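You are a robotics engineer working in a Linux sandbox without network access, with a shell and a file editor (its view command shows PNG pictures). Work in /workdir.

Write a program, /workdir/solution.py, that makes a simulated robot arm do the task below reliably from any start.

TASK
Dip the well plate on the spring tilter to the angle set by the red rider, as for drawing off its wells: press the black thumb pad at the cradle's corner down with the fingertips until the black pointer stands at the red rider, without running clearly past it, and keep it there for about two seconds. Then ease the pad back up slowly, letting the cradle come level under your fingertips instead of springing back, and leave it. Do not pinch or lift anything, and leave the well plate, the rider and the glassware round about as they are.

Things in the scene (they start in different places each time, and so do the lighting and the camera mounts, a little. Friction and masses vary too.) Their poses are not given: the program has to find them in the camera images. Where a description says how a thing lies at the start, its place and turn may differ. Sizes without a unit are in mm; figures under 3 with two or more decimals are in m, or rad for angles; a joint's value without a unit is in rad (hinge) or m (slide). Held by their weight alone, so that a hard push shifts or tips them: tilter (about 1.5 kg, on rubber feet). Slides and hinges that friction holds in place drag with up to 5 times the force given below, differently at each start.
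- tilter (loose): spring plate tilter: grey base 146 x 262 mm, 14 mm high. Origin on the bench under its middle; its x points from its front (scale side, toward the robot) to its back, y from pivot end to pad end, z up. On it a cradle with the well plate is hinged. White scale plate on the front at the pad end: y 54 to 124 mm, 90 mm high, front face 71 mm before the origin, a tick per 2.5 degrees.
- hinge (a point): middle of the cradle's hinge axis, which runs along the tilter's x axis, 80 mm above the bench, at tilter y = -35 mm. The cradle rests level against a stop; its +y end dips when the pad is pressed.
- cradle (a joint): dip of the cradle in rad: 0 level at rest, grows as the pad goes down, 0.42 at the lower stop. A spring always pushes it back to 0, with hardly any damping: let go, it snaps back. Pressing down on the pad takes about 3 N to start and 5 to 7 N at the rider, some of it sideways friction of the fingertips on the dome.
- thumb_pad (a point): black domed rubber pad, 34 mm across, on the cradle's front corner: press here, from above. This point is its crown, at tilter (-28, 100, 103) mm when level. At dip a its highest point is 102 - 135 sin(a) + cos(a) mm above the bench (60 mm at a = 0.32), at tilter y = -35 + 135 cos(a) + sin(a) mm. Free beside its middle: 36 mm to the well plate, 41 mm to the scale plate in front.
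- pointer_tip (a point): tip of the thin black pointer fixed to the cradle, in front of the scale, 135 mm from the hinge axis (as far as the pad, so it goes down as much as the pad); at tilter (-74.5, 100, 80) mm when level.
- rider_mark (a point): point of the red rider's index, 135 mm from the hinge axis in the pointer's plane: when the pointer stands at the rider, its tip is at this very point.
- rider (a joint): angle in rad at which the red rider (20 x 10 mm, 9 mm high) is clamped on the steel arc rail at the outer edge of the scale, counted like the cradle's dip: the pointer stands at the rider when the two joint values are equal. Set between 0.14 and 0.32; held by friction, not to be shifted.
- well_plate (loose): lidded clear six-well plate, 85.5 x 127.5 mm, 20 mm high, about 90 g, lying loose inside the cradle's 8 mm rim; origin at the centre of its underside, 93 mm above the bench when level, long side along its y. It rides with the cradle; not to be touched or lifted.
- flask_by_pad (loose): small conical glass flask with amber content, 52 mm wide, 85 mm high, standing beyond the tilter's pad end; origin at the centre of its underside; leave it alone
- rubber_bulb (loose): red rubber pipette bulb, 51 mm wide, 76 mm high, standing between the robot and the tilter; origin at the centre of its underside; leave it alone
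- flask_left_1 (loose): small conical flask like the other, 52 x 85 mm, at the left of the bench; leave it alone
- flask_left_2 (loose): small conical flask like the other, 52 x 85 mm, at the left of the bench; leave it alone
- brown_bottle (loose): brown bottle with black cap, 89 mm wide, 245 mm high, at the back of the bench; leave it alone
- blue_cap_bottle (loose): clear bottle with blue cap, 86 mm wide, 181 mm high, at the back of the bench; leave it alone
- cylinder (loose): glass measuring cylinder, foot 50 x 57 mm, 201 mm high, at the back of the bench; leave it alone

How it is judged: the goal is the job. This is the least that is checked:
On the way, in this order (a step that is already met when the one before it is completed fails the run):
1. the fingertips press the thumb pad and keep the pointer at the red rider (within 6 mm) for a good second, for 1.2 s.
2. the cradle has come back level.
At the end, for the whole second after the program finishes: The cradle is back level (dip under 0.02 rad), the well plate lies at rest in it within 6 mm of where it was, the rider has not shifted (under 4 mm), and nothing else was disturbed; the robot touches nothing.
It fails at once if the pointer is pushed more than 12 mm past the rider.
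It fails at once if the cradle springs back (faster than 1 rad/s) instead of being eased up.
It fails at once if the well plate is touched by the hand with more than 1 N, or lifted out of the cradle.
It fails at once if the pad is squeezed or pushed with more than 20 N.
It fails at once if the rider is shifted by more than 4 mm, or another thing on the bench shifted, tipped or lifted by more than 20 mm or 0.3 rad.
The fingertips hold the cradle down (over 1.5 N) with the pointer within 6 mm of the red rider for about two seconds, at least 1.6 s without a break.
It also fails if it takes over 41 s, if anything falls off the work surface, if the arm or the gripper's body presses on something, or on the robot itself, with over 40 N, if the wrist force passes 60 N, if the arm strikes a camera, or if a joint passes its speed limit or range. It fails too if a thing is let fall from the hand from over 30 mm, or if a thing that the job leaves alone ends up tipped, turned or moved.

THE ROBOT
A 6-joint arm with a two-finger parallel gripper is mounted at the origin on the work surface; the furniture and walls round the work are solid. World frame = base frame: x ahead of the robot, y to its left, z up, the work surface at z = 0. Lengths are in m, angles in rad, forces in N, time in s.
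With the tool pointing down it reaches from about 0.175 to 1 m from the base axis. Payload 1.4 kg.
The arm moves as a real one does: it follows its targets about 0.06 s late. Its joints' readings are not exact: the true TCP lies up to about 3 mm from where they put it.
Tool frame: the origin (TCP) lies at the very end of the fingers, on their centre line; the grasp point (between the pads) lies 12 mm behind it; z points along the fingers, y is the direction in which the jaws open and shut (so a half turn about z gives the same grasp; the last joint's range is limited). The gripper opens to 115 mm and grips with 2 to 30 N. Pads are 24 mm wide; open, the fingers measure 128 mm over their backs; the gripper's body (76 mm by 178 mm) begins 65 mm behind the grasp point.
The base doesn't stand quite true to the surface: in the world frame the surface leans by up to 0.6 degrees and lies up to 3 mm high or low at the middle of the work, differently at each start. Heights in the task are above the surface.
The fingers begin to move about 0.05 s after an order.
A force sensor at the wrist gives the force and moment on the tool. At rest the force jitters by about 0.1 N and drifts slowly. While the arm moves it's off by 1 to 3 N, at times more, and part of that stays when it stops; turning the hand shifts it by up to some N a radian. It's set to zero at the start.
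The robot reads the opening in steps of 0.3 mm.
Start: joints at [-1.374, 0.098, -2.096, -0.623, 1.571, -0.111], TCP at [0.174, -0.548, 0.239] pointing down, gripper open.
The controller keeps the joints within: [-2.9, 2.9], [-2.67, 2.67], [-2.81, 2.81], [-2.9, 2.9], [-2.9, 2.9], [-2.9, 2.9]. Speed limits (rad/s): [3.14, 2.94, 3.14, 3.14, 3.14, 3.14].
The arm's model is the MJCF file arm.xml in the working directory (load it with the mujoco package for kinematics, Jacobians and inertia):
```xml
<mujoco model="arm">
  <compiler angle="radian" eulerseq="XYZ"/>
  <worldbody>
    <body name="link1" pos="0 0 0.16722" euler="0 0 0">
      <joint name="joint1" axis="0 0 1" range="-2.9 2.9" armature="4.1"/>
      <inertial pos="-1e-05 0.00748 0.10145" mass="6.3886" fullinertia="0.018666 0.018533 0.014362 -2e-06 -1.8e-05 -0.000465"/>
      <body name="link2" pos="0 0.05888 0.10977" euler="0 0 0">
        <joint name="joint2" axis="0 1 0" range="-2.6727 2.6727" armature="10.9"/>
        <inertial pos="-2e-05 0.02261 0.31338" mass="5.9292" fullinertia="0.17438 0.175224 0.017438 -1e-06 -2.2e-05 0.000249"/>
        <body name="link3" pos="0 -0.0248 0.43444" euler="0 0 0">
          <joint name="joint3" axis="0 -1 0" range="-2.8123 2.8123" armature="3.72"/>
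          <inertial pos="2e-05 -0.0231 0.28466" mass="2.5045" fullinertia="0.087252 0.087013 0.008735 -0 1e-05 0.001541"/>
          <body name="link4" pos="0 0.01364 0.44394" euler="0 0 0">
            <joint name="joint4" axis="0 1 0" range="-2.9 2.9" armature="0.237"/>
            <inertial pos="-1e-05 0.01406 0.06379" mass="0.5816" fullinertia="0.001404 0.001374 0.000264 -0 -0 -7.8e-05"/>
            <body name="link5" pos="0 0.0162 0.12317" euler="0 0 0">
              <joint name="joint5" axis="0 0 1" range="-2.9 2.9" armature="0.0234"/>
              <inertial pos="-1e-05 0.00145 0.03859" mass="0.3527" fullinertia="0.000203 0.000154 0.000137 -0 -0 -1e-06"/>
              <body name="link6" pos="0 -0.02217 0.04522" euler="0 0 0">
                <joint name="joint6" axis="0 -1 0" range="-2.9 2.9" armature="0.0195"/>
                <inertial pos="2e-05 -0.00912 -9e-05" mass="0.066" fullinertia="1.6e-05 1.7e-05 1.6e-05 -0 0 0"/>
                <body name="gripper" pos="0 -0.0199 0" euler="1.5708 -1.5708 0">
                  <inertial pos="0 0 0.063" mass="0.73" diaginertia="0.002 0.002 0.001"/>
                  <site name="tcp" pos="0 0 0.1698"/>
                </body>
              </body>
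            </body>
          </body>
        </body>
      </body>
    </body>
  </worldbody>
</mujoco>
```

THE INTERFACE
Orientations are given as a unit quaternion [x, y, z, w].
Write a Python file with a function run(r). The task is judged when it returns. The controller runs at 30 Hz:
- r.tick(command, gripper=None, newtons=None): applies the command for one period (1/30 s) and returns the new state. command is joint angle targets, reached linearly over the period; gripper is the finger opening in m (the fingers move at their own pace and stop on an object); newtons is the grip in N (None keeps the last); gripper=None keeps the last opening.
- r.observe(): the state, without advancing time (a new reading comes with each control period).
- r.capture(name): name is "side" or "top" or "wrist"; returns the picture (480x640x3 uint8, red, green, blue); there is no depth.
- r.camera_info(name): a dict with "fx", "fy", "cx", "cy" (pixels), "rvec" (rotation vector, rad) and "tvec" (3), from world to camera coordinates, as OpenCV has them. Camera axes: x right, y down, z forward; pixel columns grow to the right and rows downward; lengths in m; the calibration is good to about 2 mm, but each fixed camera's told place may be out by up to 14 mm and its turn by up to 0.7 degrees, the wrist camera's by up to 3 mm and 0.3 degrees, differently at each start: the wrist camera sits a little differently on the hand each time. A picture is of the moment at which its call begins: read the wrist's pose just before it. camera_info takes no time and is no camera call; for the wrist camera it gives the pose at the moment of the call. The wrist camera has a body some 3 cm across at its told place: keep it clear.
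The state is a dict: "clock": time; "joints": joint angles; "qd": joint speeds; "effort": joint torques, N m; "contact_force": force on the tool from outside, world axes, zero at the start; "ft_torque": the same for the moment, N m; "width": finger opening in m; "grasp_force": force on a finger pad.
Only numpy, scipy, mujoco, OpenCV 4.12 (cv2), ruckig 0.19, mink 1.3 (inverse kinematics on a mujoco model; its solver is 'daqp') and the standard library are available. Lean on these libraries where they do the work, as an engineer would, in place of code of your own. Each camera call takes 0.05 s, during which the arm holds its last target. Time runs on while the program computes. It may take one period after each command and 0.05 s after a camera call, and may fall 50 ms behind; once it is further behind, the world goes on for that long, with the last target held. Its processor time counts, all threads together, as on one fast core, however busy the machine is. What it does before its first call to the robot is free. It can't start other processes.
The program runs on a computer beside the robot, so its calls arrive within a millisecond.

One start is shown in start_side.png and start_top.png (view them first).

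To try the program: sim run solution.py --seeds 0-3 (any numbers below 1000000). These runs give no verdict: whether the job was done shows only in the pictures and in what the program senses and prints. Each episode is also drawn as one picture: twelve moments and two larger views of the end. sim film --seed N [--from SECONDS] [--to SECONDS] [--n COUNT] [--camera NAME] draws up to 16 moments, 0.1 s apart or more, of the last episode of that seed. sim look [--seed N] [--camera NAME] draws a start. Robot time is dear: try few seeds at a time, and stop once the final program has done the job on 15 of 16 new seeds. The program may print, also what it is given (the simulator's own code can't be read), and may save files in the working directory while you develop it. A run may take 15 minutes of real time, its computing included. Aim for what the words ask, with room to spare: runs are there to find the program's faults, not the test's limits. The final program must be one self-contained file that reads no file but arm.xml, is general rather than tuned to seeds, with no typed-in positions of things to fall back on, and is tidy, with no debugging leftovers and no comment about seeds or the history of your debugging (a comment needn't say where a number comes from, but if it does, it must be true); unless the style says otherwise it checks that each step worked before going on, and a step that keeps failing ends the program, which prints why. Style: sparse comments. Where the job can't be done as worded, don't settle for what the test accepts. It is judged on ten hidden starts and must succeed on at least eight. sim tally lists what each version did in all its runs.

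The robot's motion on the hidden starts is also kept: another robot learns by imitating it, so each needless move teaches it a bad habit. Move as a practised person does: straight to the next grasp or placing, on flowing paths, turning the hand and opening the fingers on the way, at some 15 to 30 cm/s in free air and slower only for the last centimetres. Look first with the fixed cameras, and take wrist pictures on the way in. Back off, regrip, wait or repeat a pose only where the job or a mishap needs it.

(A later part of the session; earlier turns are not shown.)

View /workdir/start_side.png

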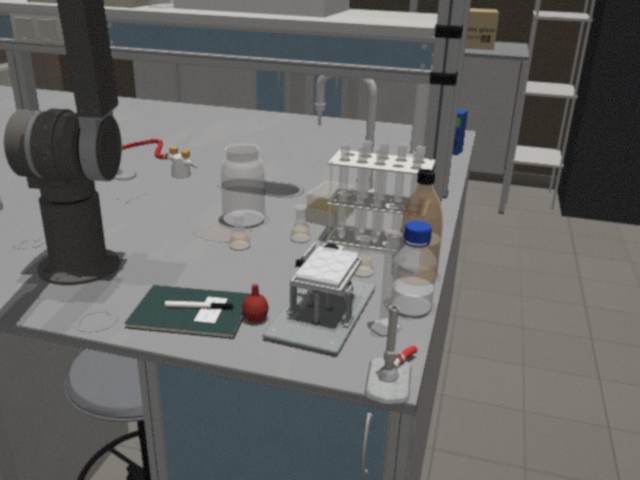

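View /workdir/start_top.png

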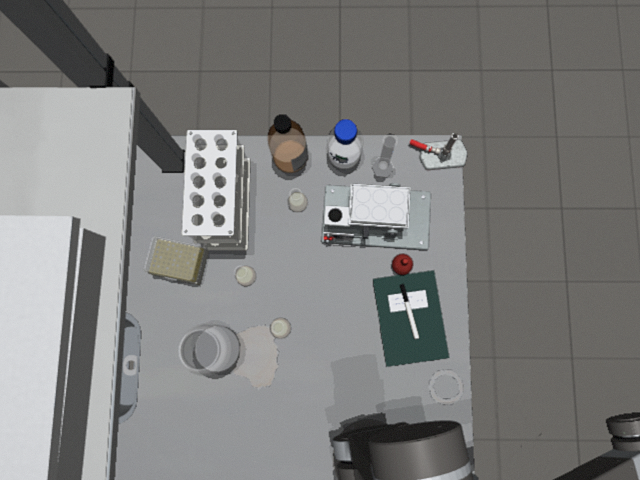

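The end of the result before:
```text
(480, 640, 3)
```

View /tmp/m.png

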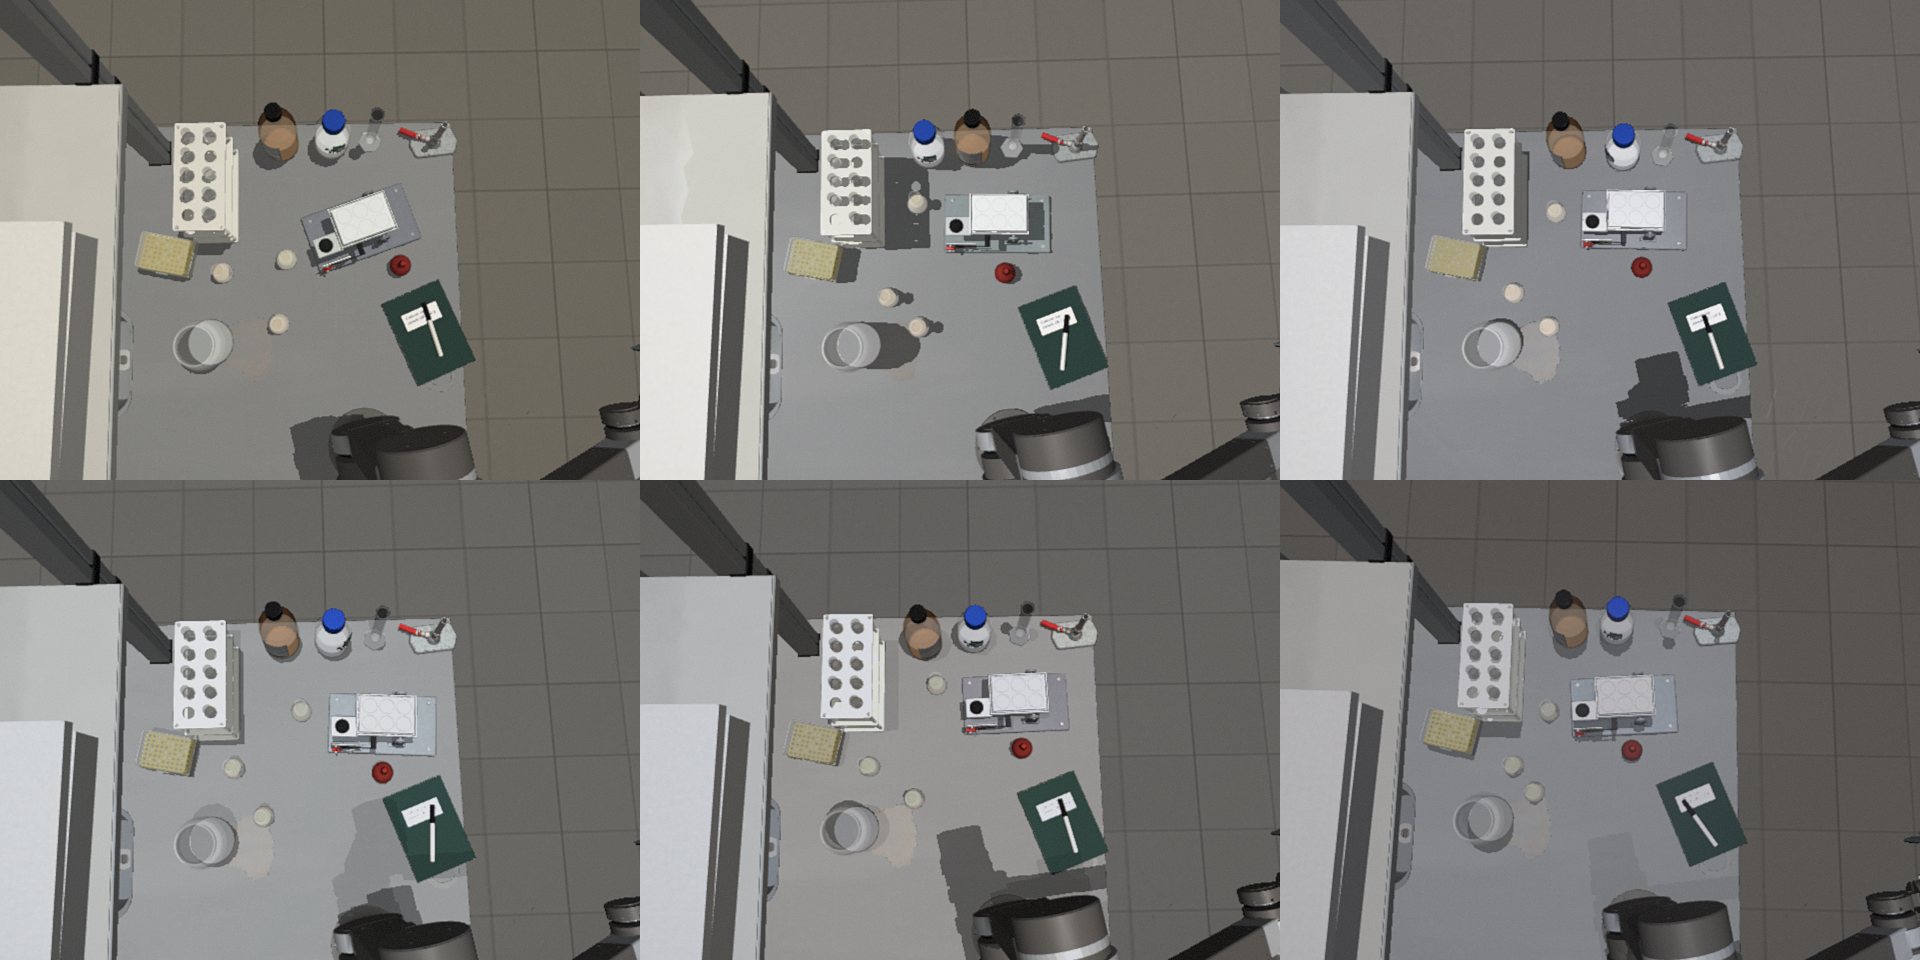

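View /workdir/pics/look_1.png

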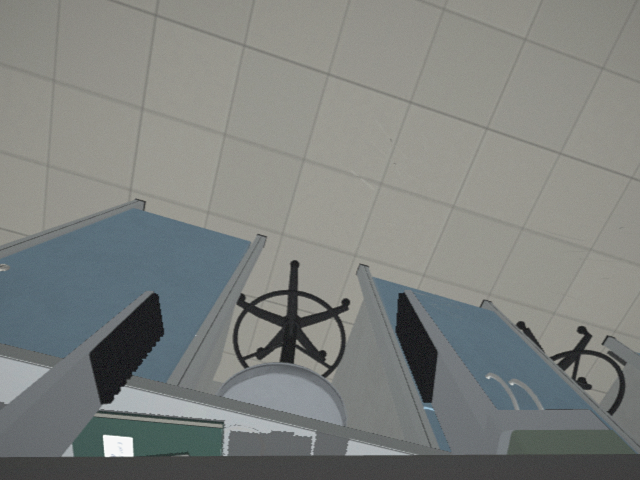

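```bash
cd /workdir; cat > dev/top.py <<'E'
import numpy as np, cv2, pickle, glob, time
class Cam:
    def __init__(s,info):
        s.K=np.array([[info['fx'],0,info['cx']],[0,info['fy'],info['cy']],[0,0,1.]])
        s.R=cv2.Rodrigues(np.asarray(info['rvec'],float))[0]; s.t=np.asarray(info['tvec'],float); s.pos=-s.R.T@s.t
    def project(s,P):
        p=(np.asarray(P)@s.R.T+s.t)@s.K.T
        return p[...,:2]/p[...,2:]
    def ray(s,uv):
        uv=np.asarray(uv,float)
        d=np.concatenate([uv,np.ones(uv.shape[:-1]+(1,))],-1)@np.linalg.inv(s.K).T@s.R
        return d/np.linalg.norm(d,axis=-1,keepdims=True)
    def on_plane(s,uv,p,n):
        d=s.ray(uv); return s.pos+d*(((p-s.pos)@n)/(d@n))[...,None]
def rz(a): return np.array([[np.cos(a),-np.sin(a),0],[np.sin(a),np.cos(a),0],[0,0,1]])
def sample(img,uv):
    uv=uv.astype(np.float32); return cv2.remap(img,uv[...,0],uv[...,1],cv2.INTER_LINEAR,borderMode=cv2.BORDER_REPLICATE)
def find(img,cam):
    g=cv2.cvtColor(img,cv2.COLOR_RGB2GRAY).astype(np.float32)
    st=.002
    X,Y=np.meshgrid(np.arange(.15,1.0,st),np.arange(-.5,.5,st),indexing='ij')
    G=np.stack([X,Y,np.full_like(X,.098)],-1)
    flat=sample(g,cam.project(G))
    rr=np.hypot(*np.mgrid[-11:12,-11:12])*st
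    sc=cv2.matchTemplate(flat,(rr>.017).astype(np.float32),cv2.TM_CCOEFF_NORMED,mask=((rr<.0225)).astype(np.float32))
    sc=np.nan_to_num(sc,nan=0,posinf=0,neginf=0)
    res=[]
    for k in range(4):
        i,j=np.unravel_index(sc.argmax(),sc.shape); s=sc[i,j]; sc[max(i-8,0):i+9,max(j-8,0):j+9]=0
        c=G[i+11,j+11]
        u,v=np.meshgrid(np.linspace(-.038,.038,12),np.linspace(-.058,.058,16))
        ins=np.stack([u.ravel()+.028,v.ravel()-.1,np.full(u.size,.015)],-1)
        best=[]
        for yaw in np.radians(np.arange(-180,180,1.)):
            val=sample(g,cam.project(c+ins@rz(yaw).T)[None])
            best.append((val.mean()-val.std(),yaw))
        res.append((s,c,max(best)))
    return res
if __name__=='__main__':
    c,im=pickle.load(open(sorted(glob.glob('dev/p0_*'))[0],'rb'))['top']; cam=Cam(c)
    ims=[im]+[cv2.imread(f'pics/look_{i}.png')[...,::-1].copy() for i in range(2,8)]
    out=[]
    for im in ims:
        res=find(im,cam); print([(round(float(s),2),c.round(3)[:2].tolist(),round(float(b[0])),round(np.degrees(b[1]))) for s,c,b in res])
        s,c,(b,yaw)=res[0]
        X,Y=np.meshgrid(np.arange(.1,-.1,-.0005),np.arange(.15,-.15,-.0005),indexing='ij')
        P=np.stack([X+.028,Y-.1,0*X],-1)@rz(yaw).T+c
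        out.append(sample(im,cam.project(P)))
    cv2.imwrite('/tmp/m.png',np.vstack([np.hstack(out[:3]),np.hstack(out[3:6])])[...,::-1])
E
python dev/top.py
```

View /tmp/m.png

```text
[(0.91, [0.532, 0.066], 223, -5), (0.83, [0.732, 0.342], 148, -124), (0.82, [0.674, -0.056], 157, -117), (0.81, [0.594, 0.344], 149, 99)]
[(0.91, [0.492, 0.106], 221, 20), (0.87, [0.612, 0.378], 153, 72), (0.87, [0.612, 0.43], 153, 33), (0.86, [0.566, 0.378], 160, 69)]
[(0.9, [0.538, 0.128], 231, 0), (0.75, [0.794, -0.02], 108, 10), (0.67, [0.588, 0.18], 161, -22), (0.66, [0.374, 0.242], 144, 4)]
[(0.89, [0.55, 0.138], 222, -2), (0.81, [0.558, 0.356], 141, 96), (0.81, [0.602, 0.406], 138, 56), (0.8, [0.604, 0.356], 141, 97)]
[(0.91, [0.492, 0.068], 213, -2), (0.81, [0.572, 0.374], 151, 77), (0.81, [0.526, 0.374], 152, 76), (0.79, [0.618, 0.376], 151, -136)]
[(0.89, [0.536, 0.082], 203, 2), (0.83, [0.548, 0.36], 152, 61), (0.82, [0.594, 0.36], 141, 71), (0.82, [0.638, 0.41], 152, -69)]
[(0.92, [0.528, 0.16], 178, 3), (0.82, [0.688, -0.042], 133, -135), (0.81, [0.57, 0.366], 137, 70), (0.79, [0.616, 0.366], 134, 72)]
```

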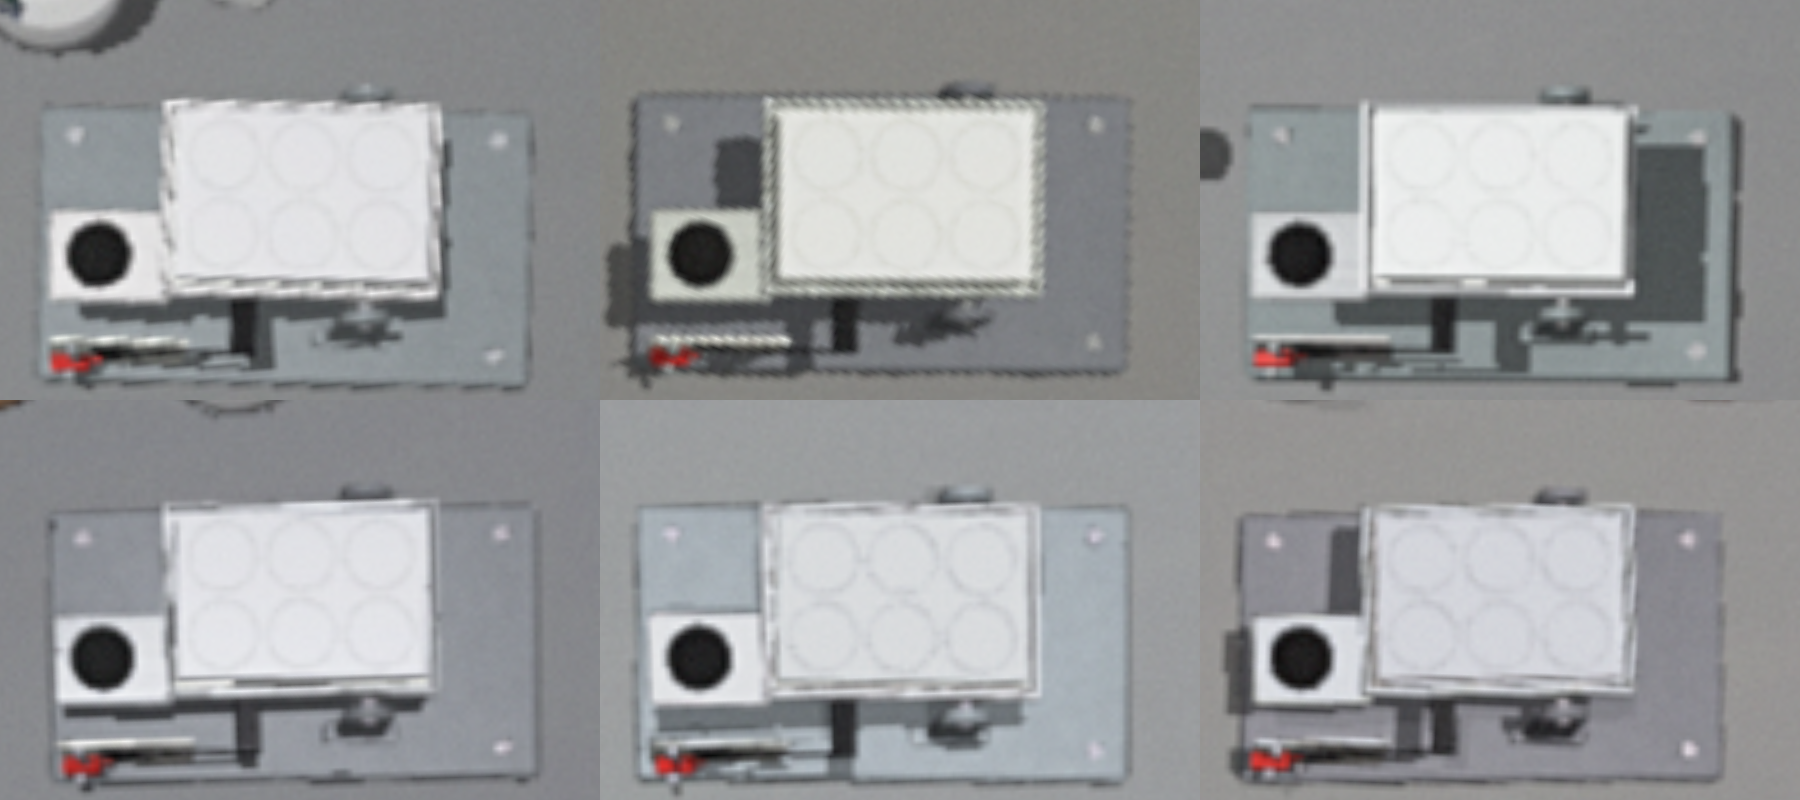

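```bash
cd /workdir; sed '/^if __name__/,$d' dev/top.py > dev/probe1.py; cat >> dev/probe1.py <<'E'
import mujoco, mink
from scipy.spatial.transform import Rotation as Rot
m=mujoco.MjModel.from_xml_path('arm.xml'); cfg=mink.Configuration(m)
task=mink.FrameTask('tcp','site',1.,1.,lm_damping=1e-3)
def ik(p,R,q):
    cfg.update(q); task.set_target(mink.SE3.from_rotation_and_translation(mink.SO3.from_matrix(R),p))
    for i in range(60):
        cfg.integrate_inplace(mink.solve_ik(cfg,[task],1.,'daqp',1e-6),1.)
        if np.linalg.norm(task.compute_error(cfg))<1e-5: break
    return cfg.q.copy()
def fk(q):
    cfg.update(q); T=cfg.get_transform_frame_to_world('tcp','site'); return T.translation(),T.rotation().as_matrix()
def run(r):
    log=[]
    c=r.camera_info('top'); im=r.capture('top'); top=(c,im)
    s,pad,(b,yaw)=find(im,Cam(c))[0]; print(pad,yaw)
    def ori(t,turn): return rz(yaw)@Rot.from_euler('y',-t).as_matrix()@rz(turn)@np.diag([-1,1,-1.])
    def snap():
        s=r.observe(); c=r.camera_info('wrist'); log.append((s,c,r.capture('wrist')))
    q=r.observe()['joints']
    def go(p,R,T,seed=None):
        nonlocal q
        q1=ik(p,R,q if seed is None else seed); print(q1.round(2))
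        n=int(T*30)
        for i in range(1,n+1):
            u=i/n; r.tick(q+(q1-q)*(10*u**3-15*u**4+6*u**5),gripper=0,newtons=20)
        q=q1
        for i in range(5): r.tick(q)
        snap()
    R=ori(.35,.5-yaw)
    go(pad+rz(yaw)@[-.09,-.08,.11],R,3,np.array([0,0,-2,-.6,1.57,2.6]))
    go(pad+rz(yaw)@[-.04,-.02,.07],R,1)
    go(pad+[0,0,.03],R,1)
    pickle.dump((top,pad,yaw,log),open('dev/p1.pkl','wb'))
E
sim run dev/probe1.py --seeds 0; python -c "
import pickle,cv2,numpy as np
top,pad,yaw,log=pickle.load(open('dev/p1.pkl','rb'))
ims=[l[2] for l in log]; z=cv2.resize(ims[2][200:440,160:480],None,fx=2,fy=2,interpolation=cv2.INTER_CUBIC)
cv2.imwrite('/tmp/m.png',np.vstack([np.hstack(ims[:2]),np.hstack([ims[2],z])])[...,::-1])
"
```

View /tmp/m.png

```text
seed 0: ran (7.05 s, 0.05 s of it while the program computed)
  peaks (forces smoothed over 0.04 s; joint_speed as a share of its limit): {'wrist_N': 0.5, 'joint_speed': 0.5}
  printed:
    [0.532 0.066 0.098] -0.08726646259971647
    [-0.18 -0.15 -2.65 -1.28  1.6   2.47]
    [-0.02  0.14 -2.54 -1.46  1.55  2.62]
    [ 0.02  0.35 -2.44 -1.56  1.53  2.65]
seed 0 drawn, picture: /workdir/pics/film_2_0.png
1 run
```

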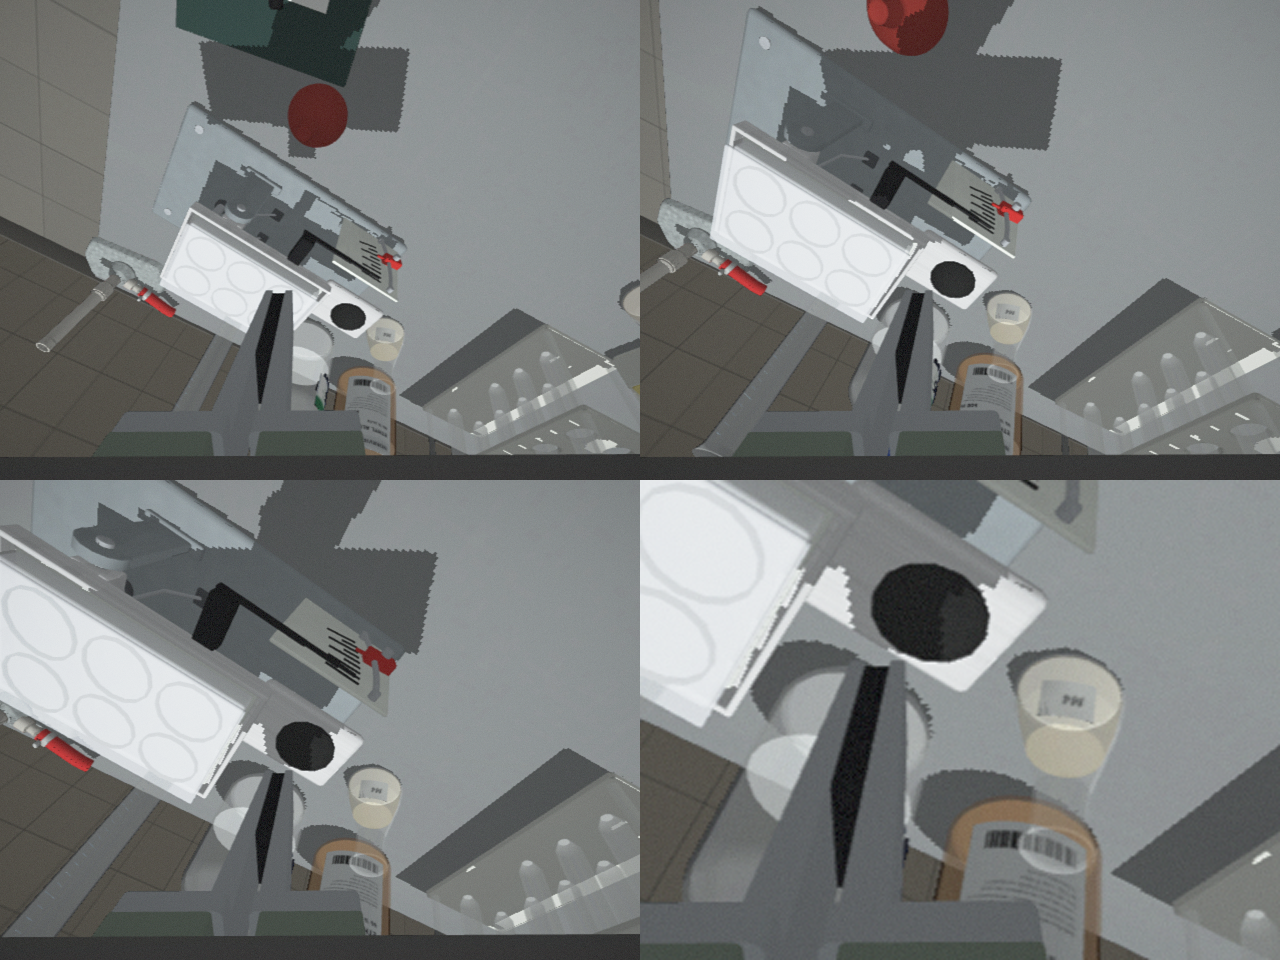

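```bash
cd /workdir; cat > dev/a1.py <<'E'
import sys; sys.path.insert(0,'dev')
from probe1 import *
top,pad,yaw,log=pickle.load(open('dev/p1.pkl','rb'))
rows=[]
for s,c,im in log:
    cam=Cam(c); g=im.max(2)
    n,lab,st,cen=cv2.connectedComponentsWithStats((g<60).astype(np.uint8))
    uv=cam.project(pad); k=np.argmin(np.linalg.norm(cen-uv,axis=1)+1e3*(st[:,4]<300))
    P=cam.on_plane(cen[k],np.array([0,0,.0965]),np.array([0,0,1.])); print(P,st[k], cam.pos)
    p,R=fk(s['joints']); print(' cam in tool',R.T@(cam.pos-p), s['width'], s['contact_force'])
    o=np.array([P[0],P[1],0])-rz(yaw)@[-.028,.1,0]
    Z,Y=np.meshgrid(np.arange(.105,.0,-.0002),np.arange(.14,.02,-.0002),indexing='ij')
    a=sample(im,cam.project(o+np.stack([0*Y-.0745,Y,Z],-1)@rz(yaw).T))
    X,Y=np.meshgrid(np.arange(.02,-.085,-.0002),np.arange(.14,.02,-.0002),indexing='ij')
    b=sample(im,cam.project(o+np.stack([X,Y,0*X+.094],-1)@rz(yaw).T))
    rows.append(np.vstack([a[:525],b[:525]]))
cv2.imwrite('/tmp/m.png',np.hstack(rows)[...,::-1])
cv2.imwrite('/tmp/z.png',cv2.resize(log[2][2][90:250,260:420],None,fx=6,fy=6,interpolation=cv2.INTER_CUBIC)[::-1,::-1,::-1])
E
python dev/a1.py
```

View /tmp/m.png

View /tmp/z.png

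View /workdir/pics/film_2_0.png

```text
[0.52754128 0.0710891  0.0965    ] [331 304  34  26 667] [ 0.30822495 -0.02258122  0.32126961]
 cam in tool [ 0.08102854  0.02062494 -0.14922984] 0.000308 [ 1.84571119 -1.61552824  0.4995171 ]
[0.52729655 0.07085039 0.0965    ] [ 291  262   44   35 1182] [0.36331354 0.03308455 0.28166271]
 cam in tool [ 0.08102603  0.02063617 -0.14923645] 0.000308 [ 1.36034175 -1.56305948  0.38441407]
[0.52685661 0.07056616 0.0965    ] [ 276  242   58   48 2167] [0.4048995  0.04926898 0.24138006]
 cam in tool [ 0.08101522  0.02062844 -0.14923511] 0.000308 [ 1.17305196 -1.80968453  0.70703607]
```

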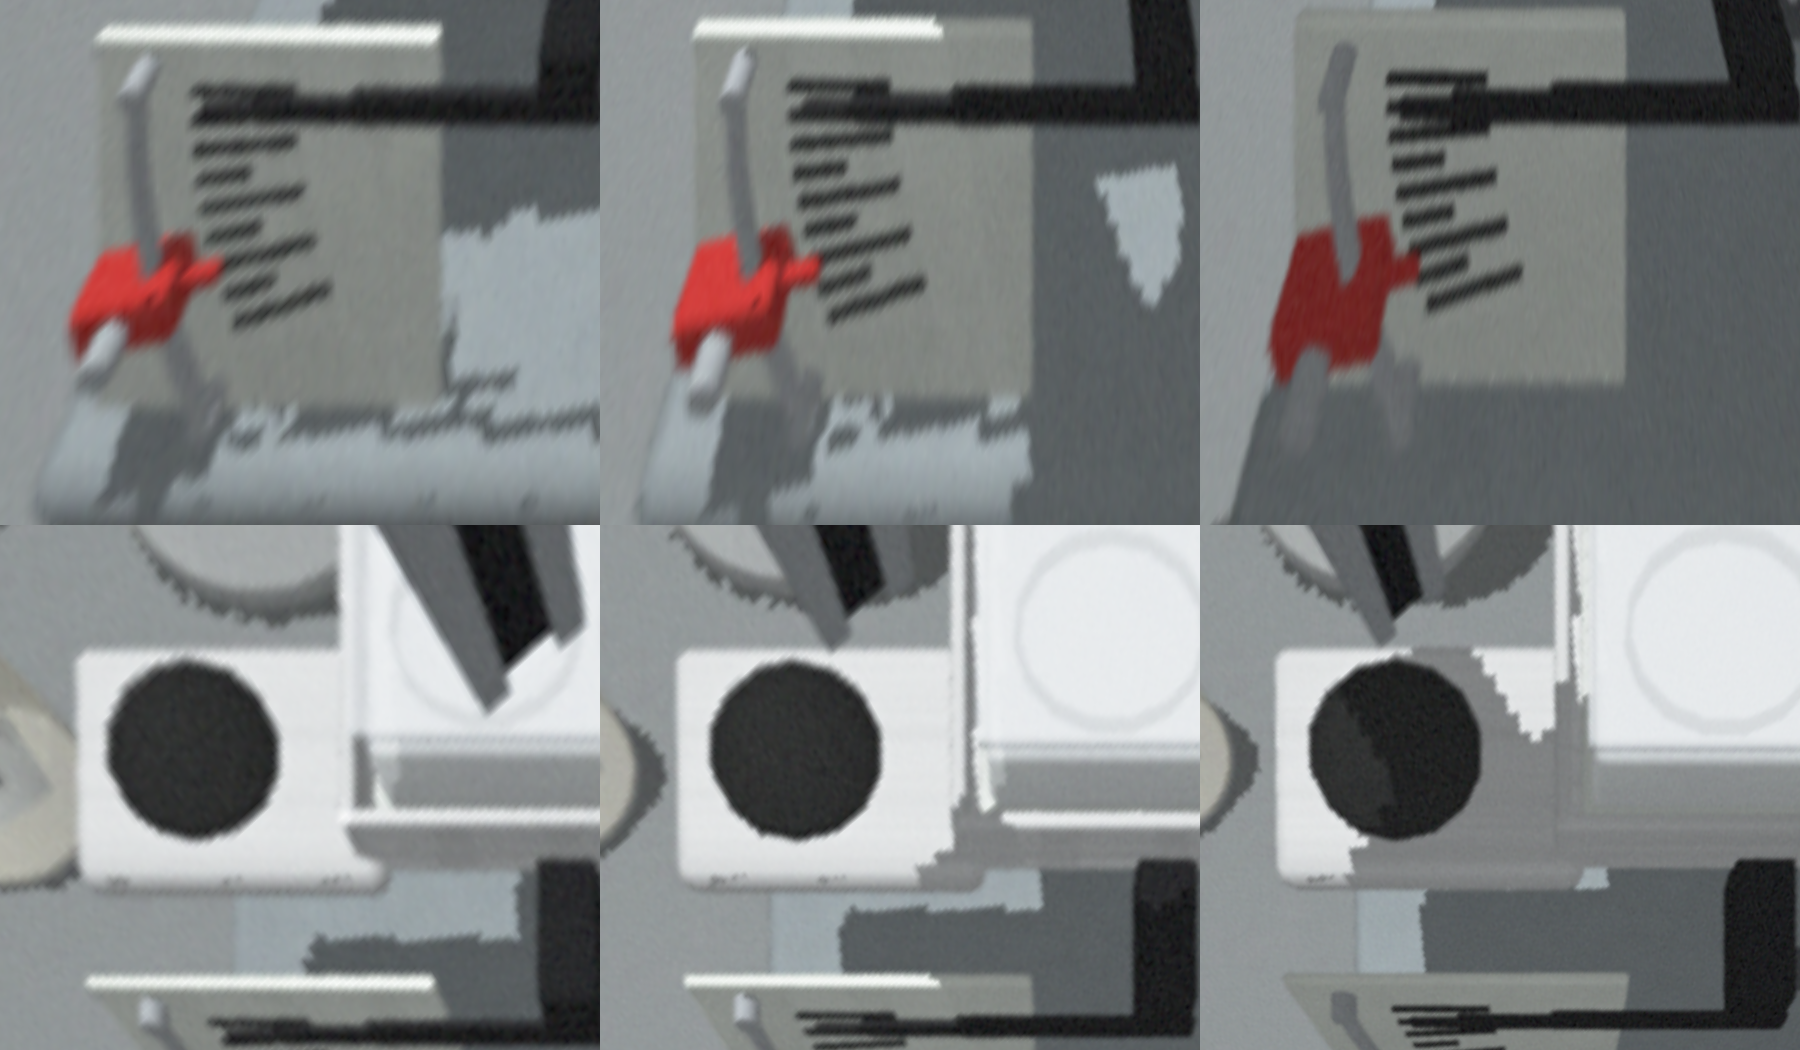

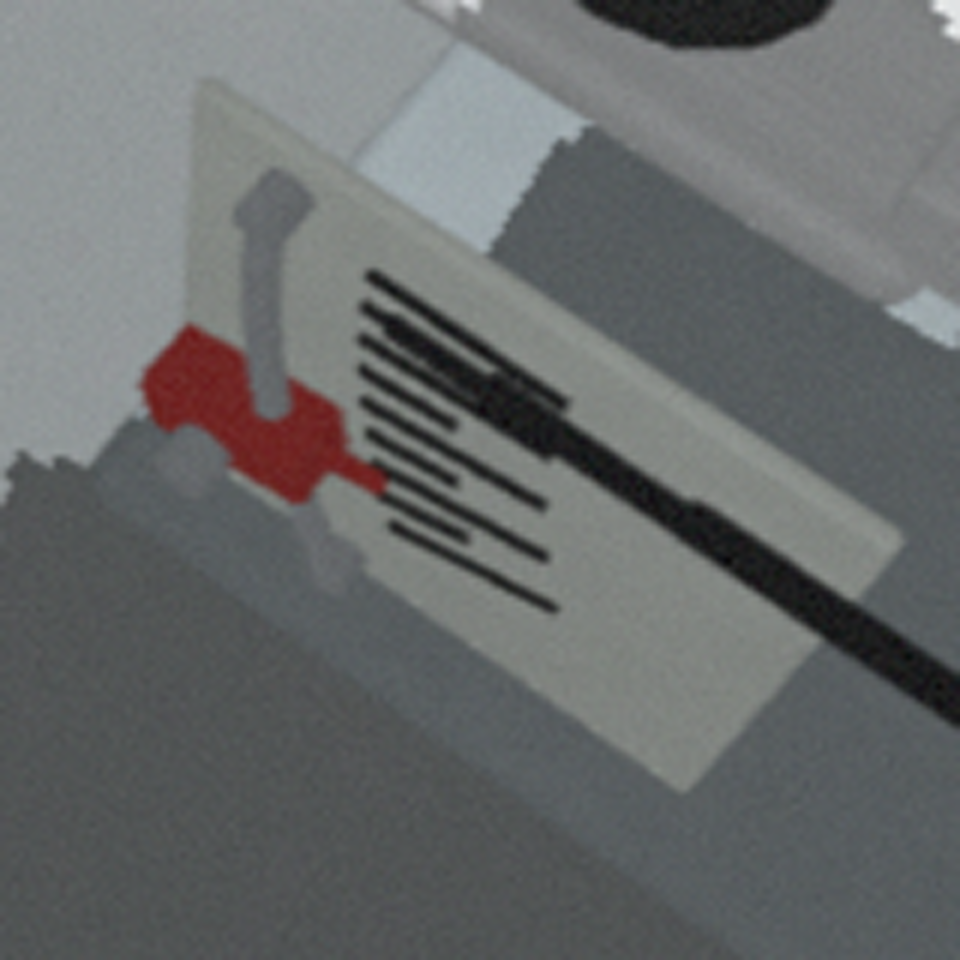

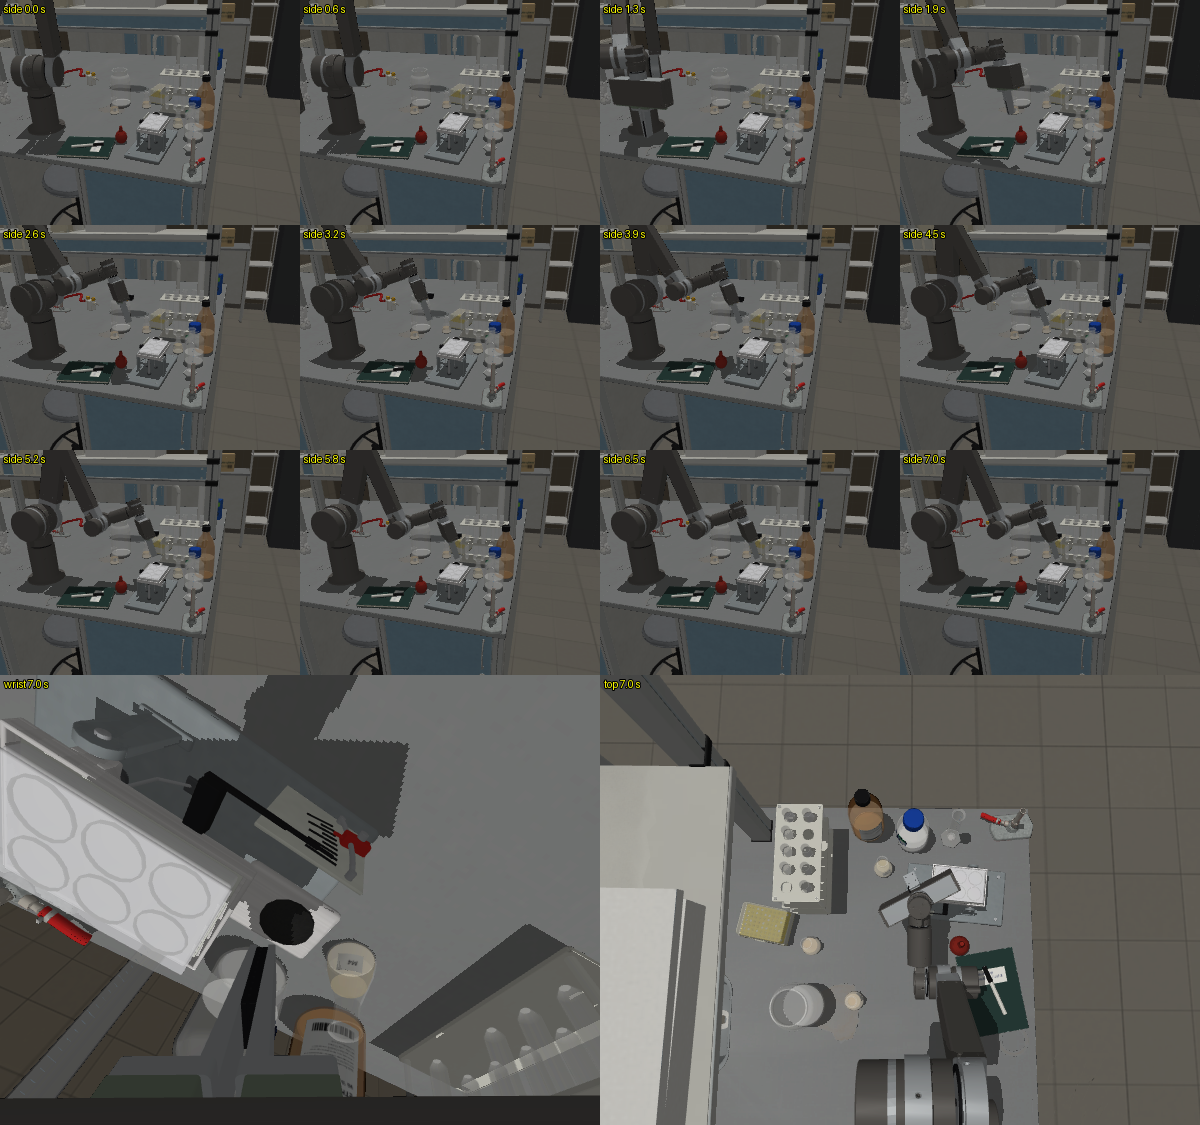

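```bash
cd /workdir; cat > dev/a2.py <<'E'
import sys; sys.path.insert(0,'dev')
from probe1 import *
top,pad,yaw,log=pickle.load(open('dev/p1.pkl','rb'))
A=0;b=0;rays=[]
for s,c,im in log:
    cam=Cam(c); g=cv2.cvtColor(im,cv2.COLOR_RGB2GRAY).astype(np.float32)
    X,Y=np.meshgrid(np.arange(-.03,.03,.0002),np.arange(-.03,.03,.0002),indexing='ij')
    G=np.stack([X+.527,Y+.071,0*X+.096],-1)
    f=sample(g,cam.project(G))
    n,lab,st,cen=cv2.connectedComponentsWithStats((f<85).astype(np.uint8))
    m_=lab==lab[150,150]; P=G[m_].mean(0); print(P,2*np.sqrt(np.linalg.eigvalsh(np.cov(G[m_][:,:2].T))))
    d=P-cam.pos; d/=np.linalg.norm(d); M=np.eye(3)-np.outer(d,d); A=A+M;b=b+M@P; rays.append((M,P)); print(np.degrees(np.arccos(-d[2])))
    p,R=fk(s['joints']); print('tip px',cam.project(p+np.array([[.012,-.0065,0],[.012,.0065,0],[0,0,0]])@R.T))
P=np.linalg.solve(A,b); print(P,[M@(P-Q)*1e3 for M,Q in rays])
rows=[]
for s,c,im in log:
    cam=Cam(c)
    o=P-rz(yaw)@[-.028,.1,.096]
    Z,Y=np.meshgrid(np.arange(.105,.0,-.0002),np.arange(.14,.02,-.0002),indexing='ij')
    col=[]
    for x in(-.0745,-.071):
        a=sample(im,cam.project(o+np.stack([0*Y+x,Y,Z],-1)@rz(yaw).T))[:525].copy()
        for k in range(9):
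            t=np.radians(2.5*k)
            for rr in(.114,.124,.135):
                cv2.circle(a,(int((.14+.035-rr*np.cos(t))/.0002),int((.105-.08+rr*np.sin(t))/.0002)),2,(0,255,0),-1)
        col.append(a)
    rows.append(np.vstack(col))
cv2.imwrite('/tmp/m.png',np.hstack(rows)[...,::-1])
cv2.imwrite('/tmp/z.png',cv2.resize(log[0][2][280:340,250:310],None,fx=12,fy=12,interpolation=cv2.INTER_CUBIC)[...,::-1])
E
python dev/a2.py; for s in $(seq 7 30); do sim look --seed $s --camera top; done >/tmp/looks; python - <<'E'
import sys; sys.path.insert(0,'dev')
from top import *
c,im=pickle.load(open(sorted(glob.glob('dev/p0_*'))[0],'rb'))['top']; cam=Cam(c)
ims=[]
for l in open('/tmp/looks'):
    im=cv2.imread(l.split()[-1]); ims.append(im[80:320,180:480])
    res=find(im[...,::-1].copy(),cam); print(l.split()[-1][-11:],[(round(float(s),2),c.round(3)[:2].tolist(),round(float(b[0])),round(np.degrees(b[1]))) for s,c,b in res[:2]])
cv2.imwrite('/tmp/l.png',np.vstack([np.hstack(ims[i:i+6]) for i in range(0,24,6)]))
E
```

View /tmp/m.png

View /tmp/l.png

View /tmp/z.png

```text
[0.52862402 0.07146019 0.096     ] [0.01622378 0.0172514 ]
46.76851313502102
tip px [[262.75166853 285.58039688]
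 [289.73411168 285.56978528]
 [277.17484441 307.88219916]]
[0.52842507 0.07110024 0.096     ] [0.01647164 0.01720603]
42.38284359948312
tip px [[262.72381324 285.56092874]
 [289.70536444 285.55101911]
 [277.14642567 307.86247462]]
[0.52823014 0.07077275 0.096     ] [0.01685327 0.01765144]
40.73276329821776
tip px [[262.73605174 285.5392053 ]
 [289.71836458 285.5298862 ]
 [277.15826206 307.84207459]]
[0.52627637 0.07050054 0.09837413] [array([-0.01972062,  0.03364992, -0.00524669]), array([-0.00995741, -0.10727227, -0.03081994]), array([0.02967803, 0.07362235, 0.03606663])]
/look_8.png [(0.92, [0.574, 0.094], 189, 1), (0.83, [0.61, 0.388], 124, 77)]
/look_9.png [(0.92, [0.462, 0.168], 213, 16), (0.82, [0.636, 0.368], 152, -141)]
look_10.png [(0.91, [0.552, 0.106], 206, 13), (0.78, [0.604, 0.342], 145, 71)]
look_11.png [(0.91, [0.532, 0.126], 214, 1), (0.87, [0.598, 0.382], 162, 74)]
look_12.png [(0.92, [0.486, 0.074], 227, 12), (0.82, [0.756, -0.076], 110, 131)]
look_13.png [(0.9, [0.542, 0.07], 211, -3), (0.81, [0.77, -0.032], 130, -111)]
look_14.png [(0.93, [0.49, 0.15], 223, 2), (0.83, [0.612, 0.36], 146, 76)]
look_15.png [(0.92, [0.48, 0.078], 230, 18), (0.85, [0.538, 0.366], 172, 68)]
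look_16.png [(0.94, [0.56, 0.134], 207, -4), (0.86, [0.556, 0.36], 164, 61)]
look_17.png [(0.89, [0.508, 0.102], 208, 4), (0.84, [0.606, 0.352], 144, 71)]
look_18.png [(0.93, [0.55, 0.086], 192, 4), (0.82, [0.56, 0.362], 130, 76)]
look_19.png [(0.9, [0.526, 0.024], 218, -3), (0.84, [0.602, 0.348], 139, 95)]
look_20.png [(0.92, [0.564, 0.154], 216, -3), (0.82, [0.548, 0.364], 145, 75)]
look_21.png [(0.9, [0.484, 0.174], 195, 2), (0.69, [0.734, 0.042], 126, -94)]
look_22.png [(0.92, [0.536, 0.08], 203, -5), (0.84, [0.542, 0.374], 153, 65)]
look_23.png [(0.9, [0.488, 0.052], 212, 10), (0.84, [0.584, 0.352], 149, 95)]
look_24.png [(0.91, [0.588, 0.038], 199, -5), (0.73, [0.572, 0.426], 133, 71)]
look_25.png [(0.93, [0.582, 0.108], 182, 7), (0.82, [0.61, 0.352], 131, 160)]
look_26.png [(0.91, [0.49, 0.032], 226, 18), (0.85, [0.78, -0.038], 121, -88)]
look_27.png [(0.89, [0.516, 0.148], 215, 13), (0.88, [0.596, 0.366], 145, 98)]
look_28.png [(0.9, [0.52, 0.174], 196, 1), (0.87, [0.618, 0.424], 135, 27)]
look_29.png [(0.92, [0.564, 0.186], 218, -3), (0.84, [0.78, -0.036], 131, -154)]
look_30.png [(0.9, [0.542, 0.036], 222, 1), (0.82, [0.536, 0.358], 150, 74)]
look_31.png [(0.91, [0.494, 0.07], 202, 9), (0.75, [0.788, -0.062], 109, -122)]
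```

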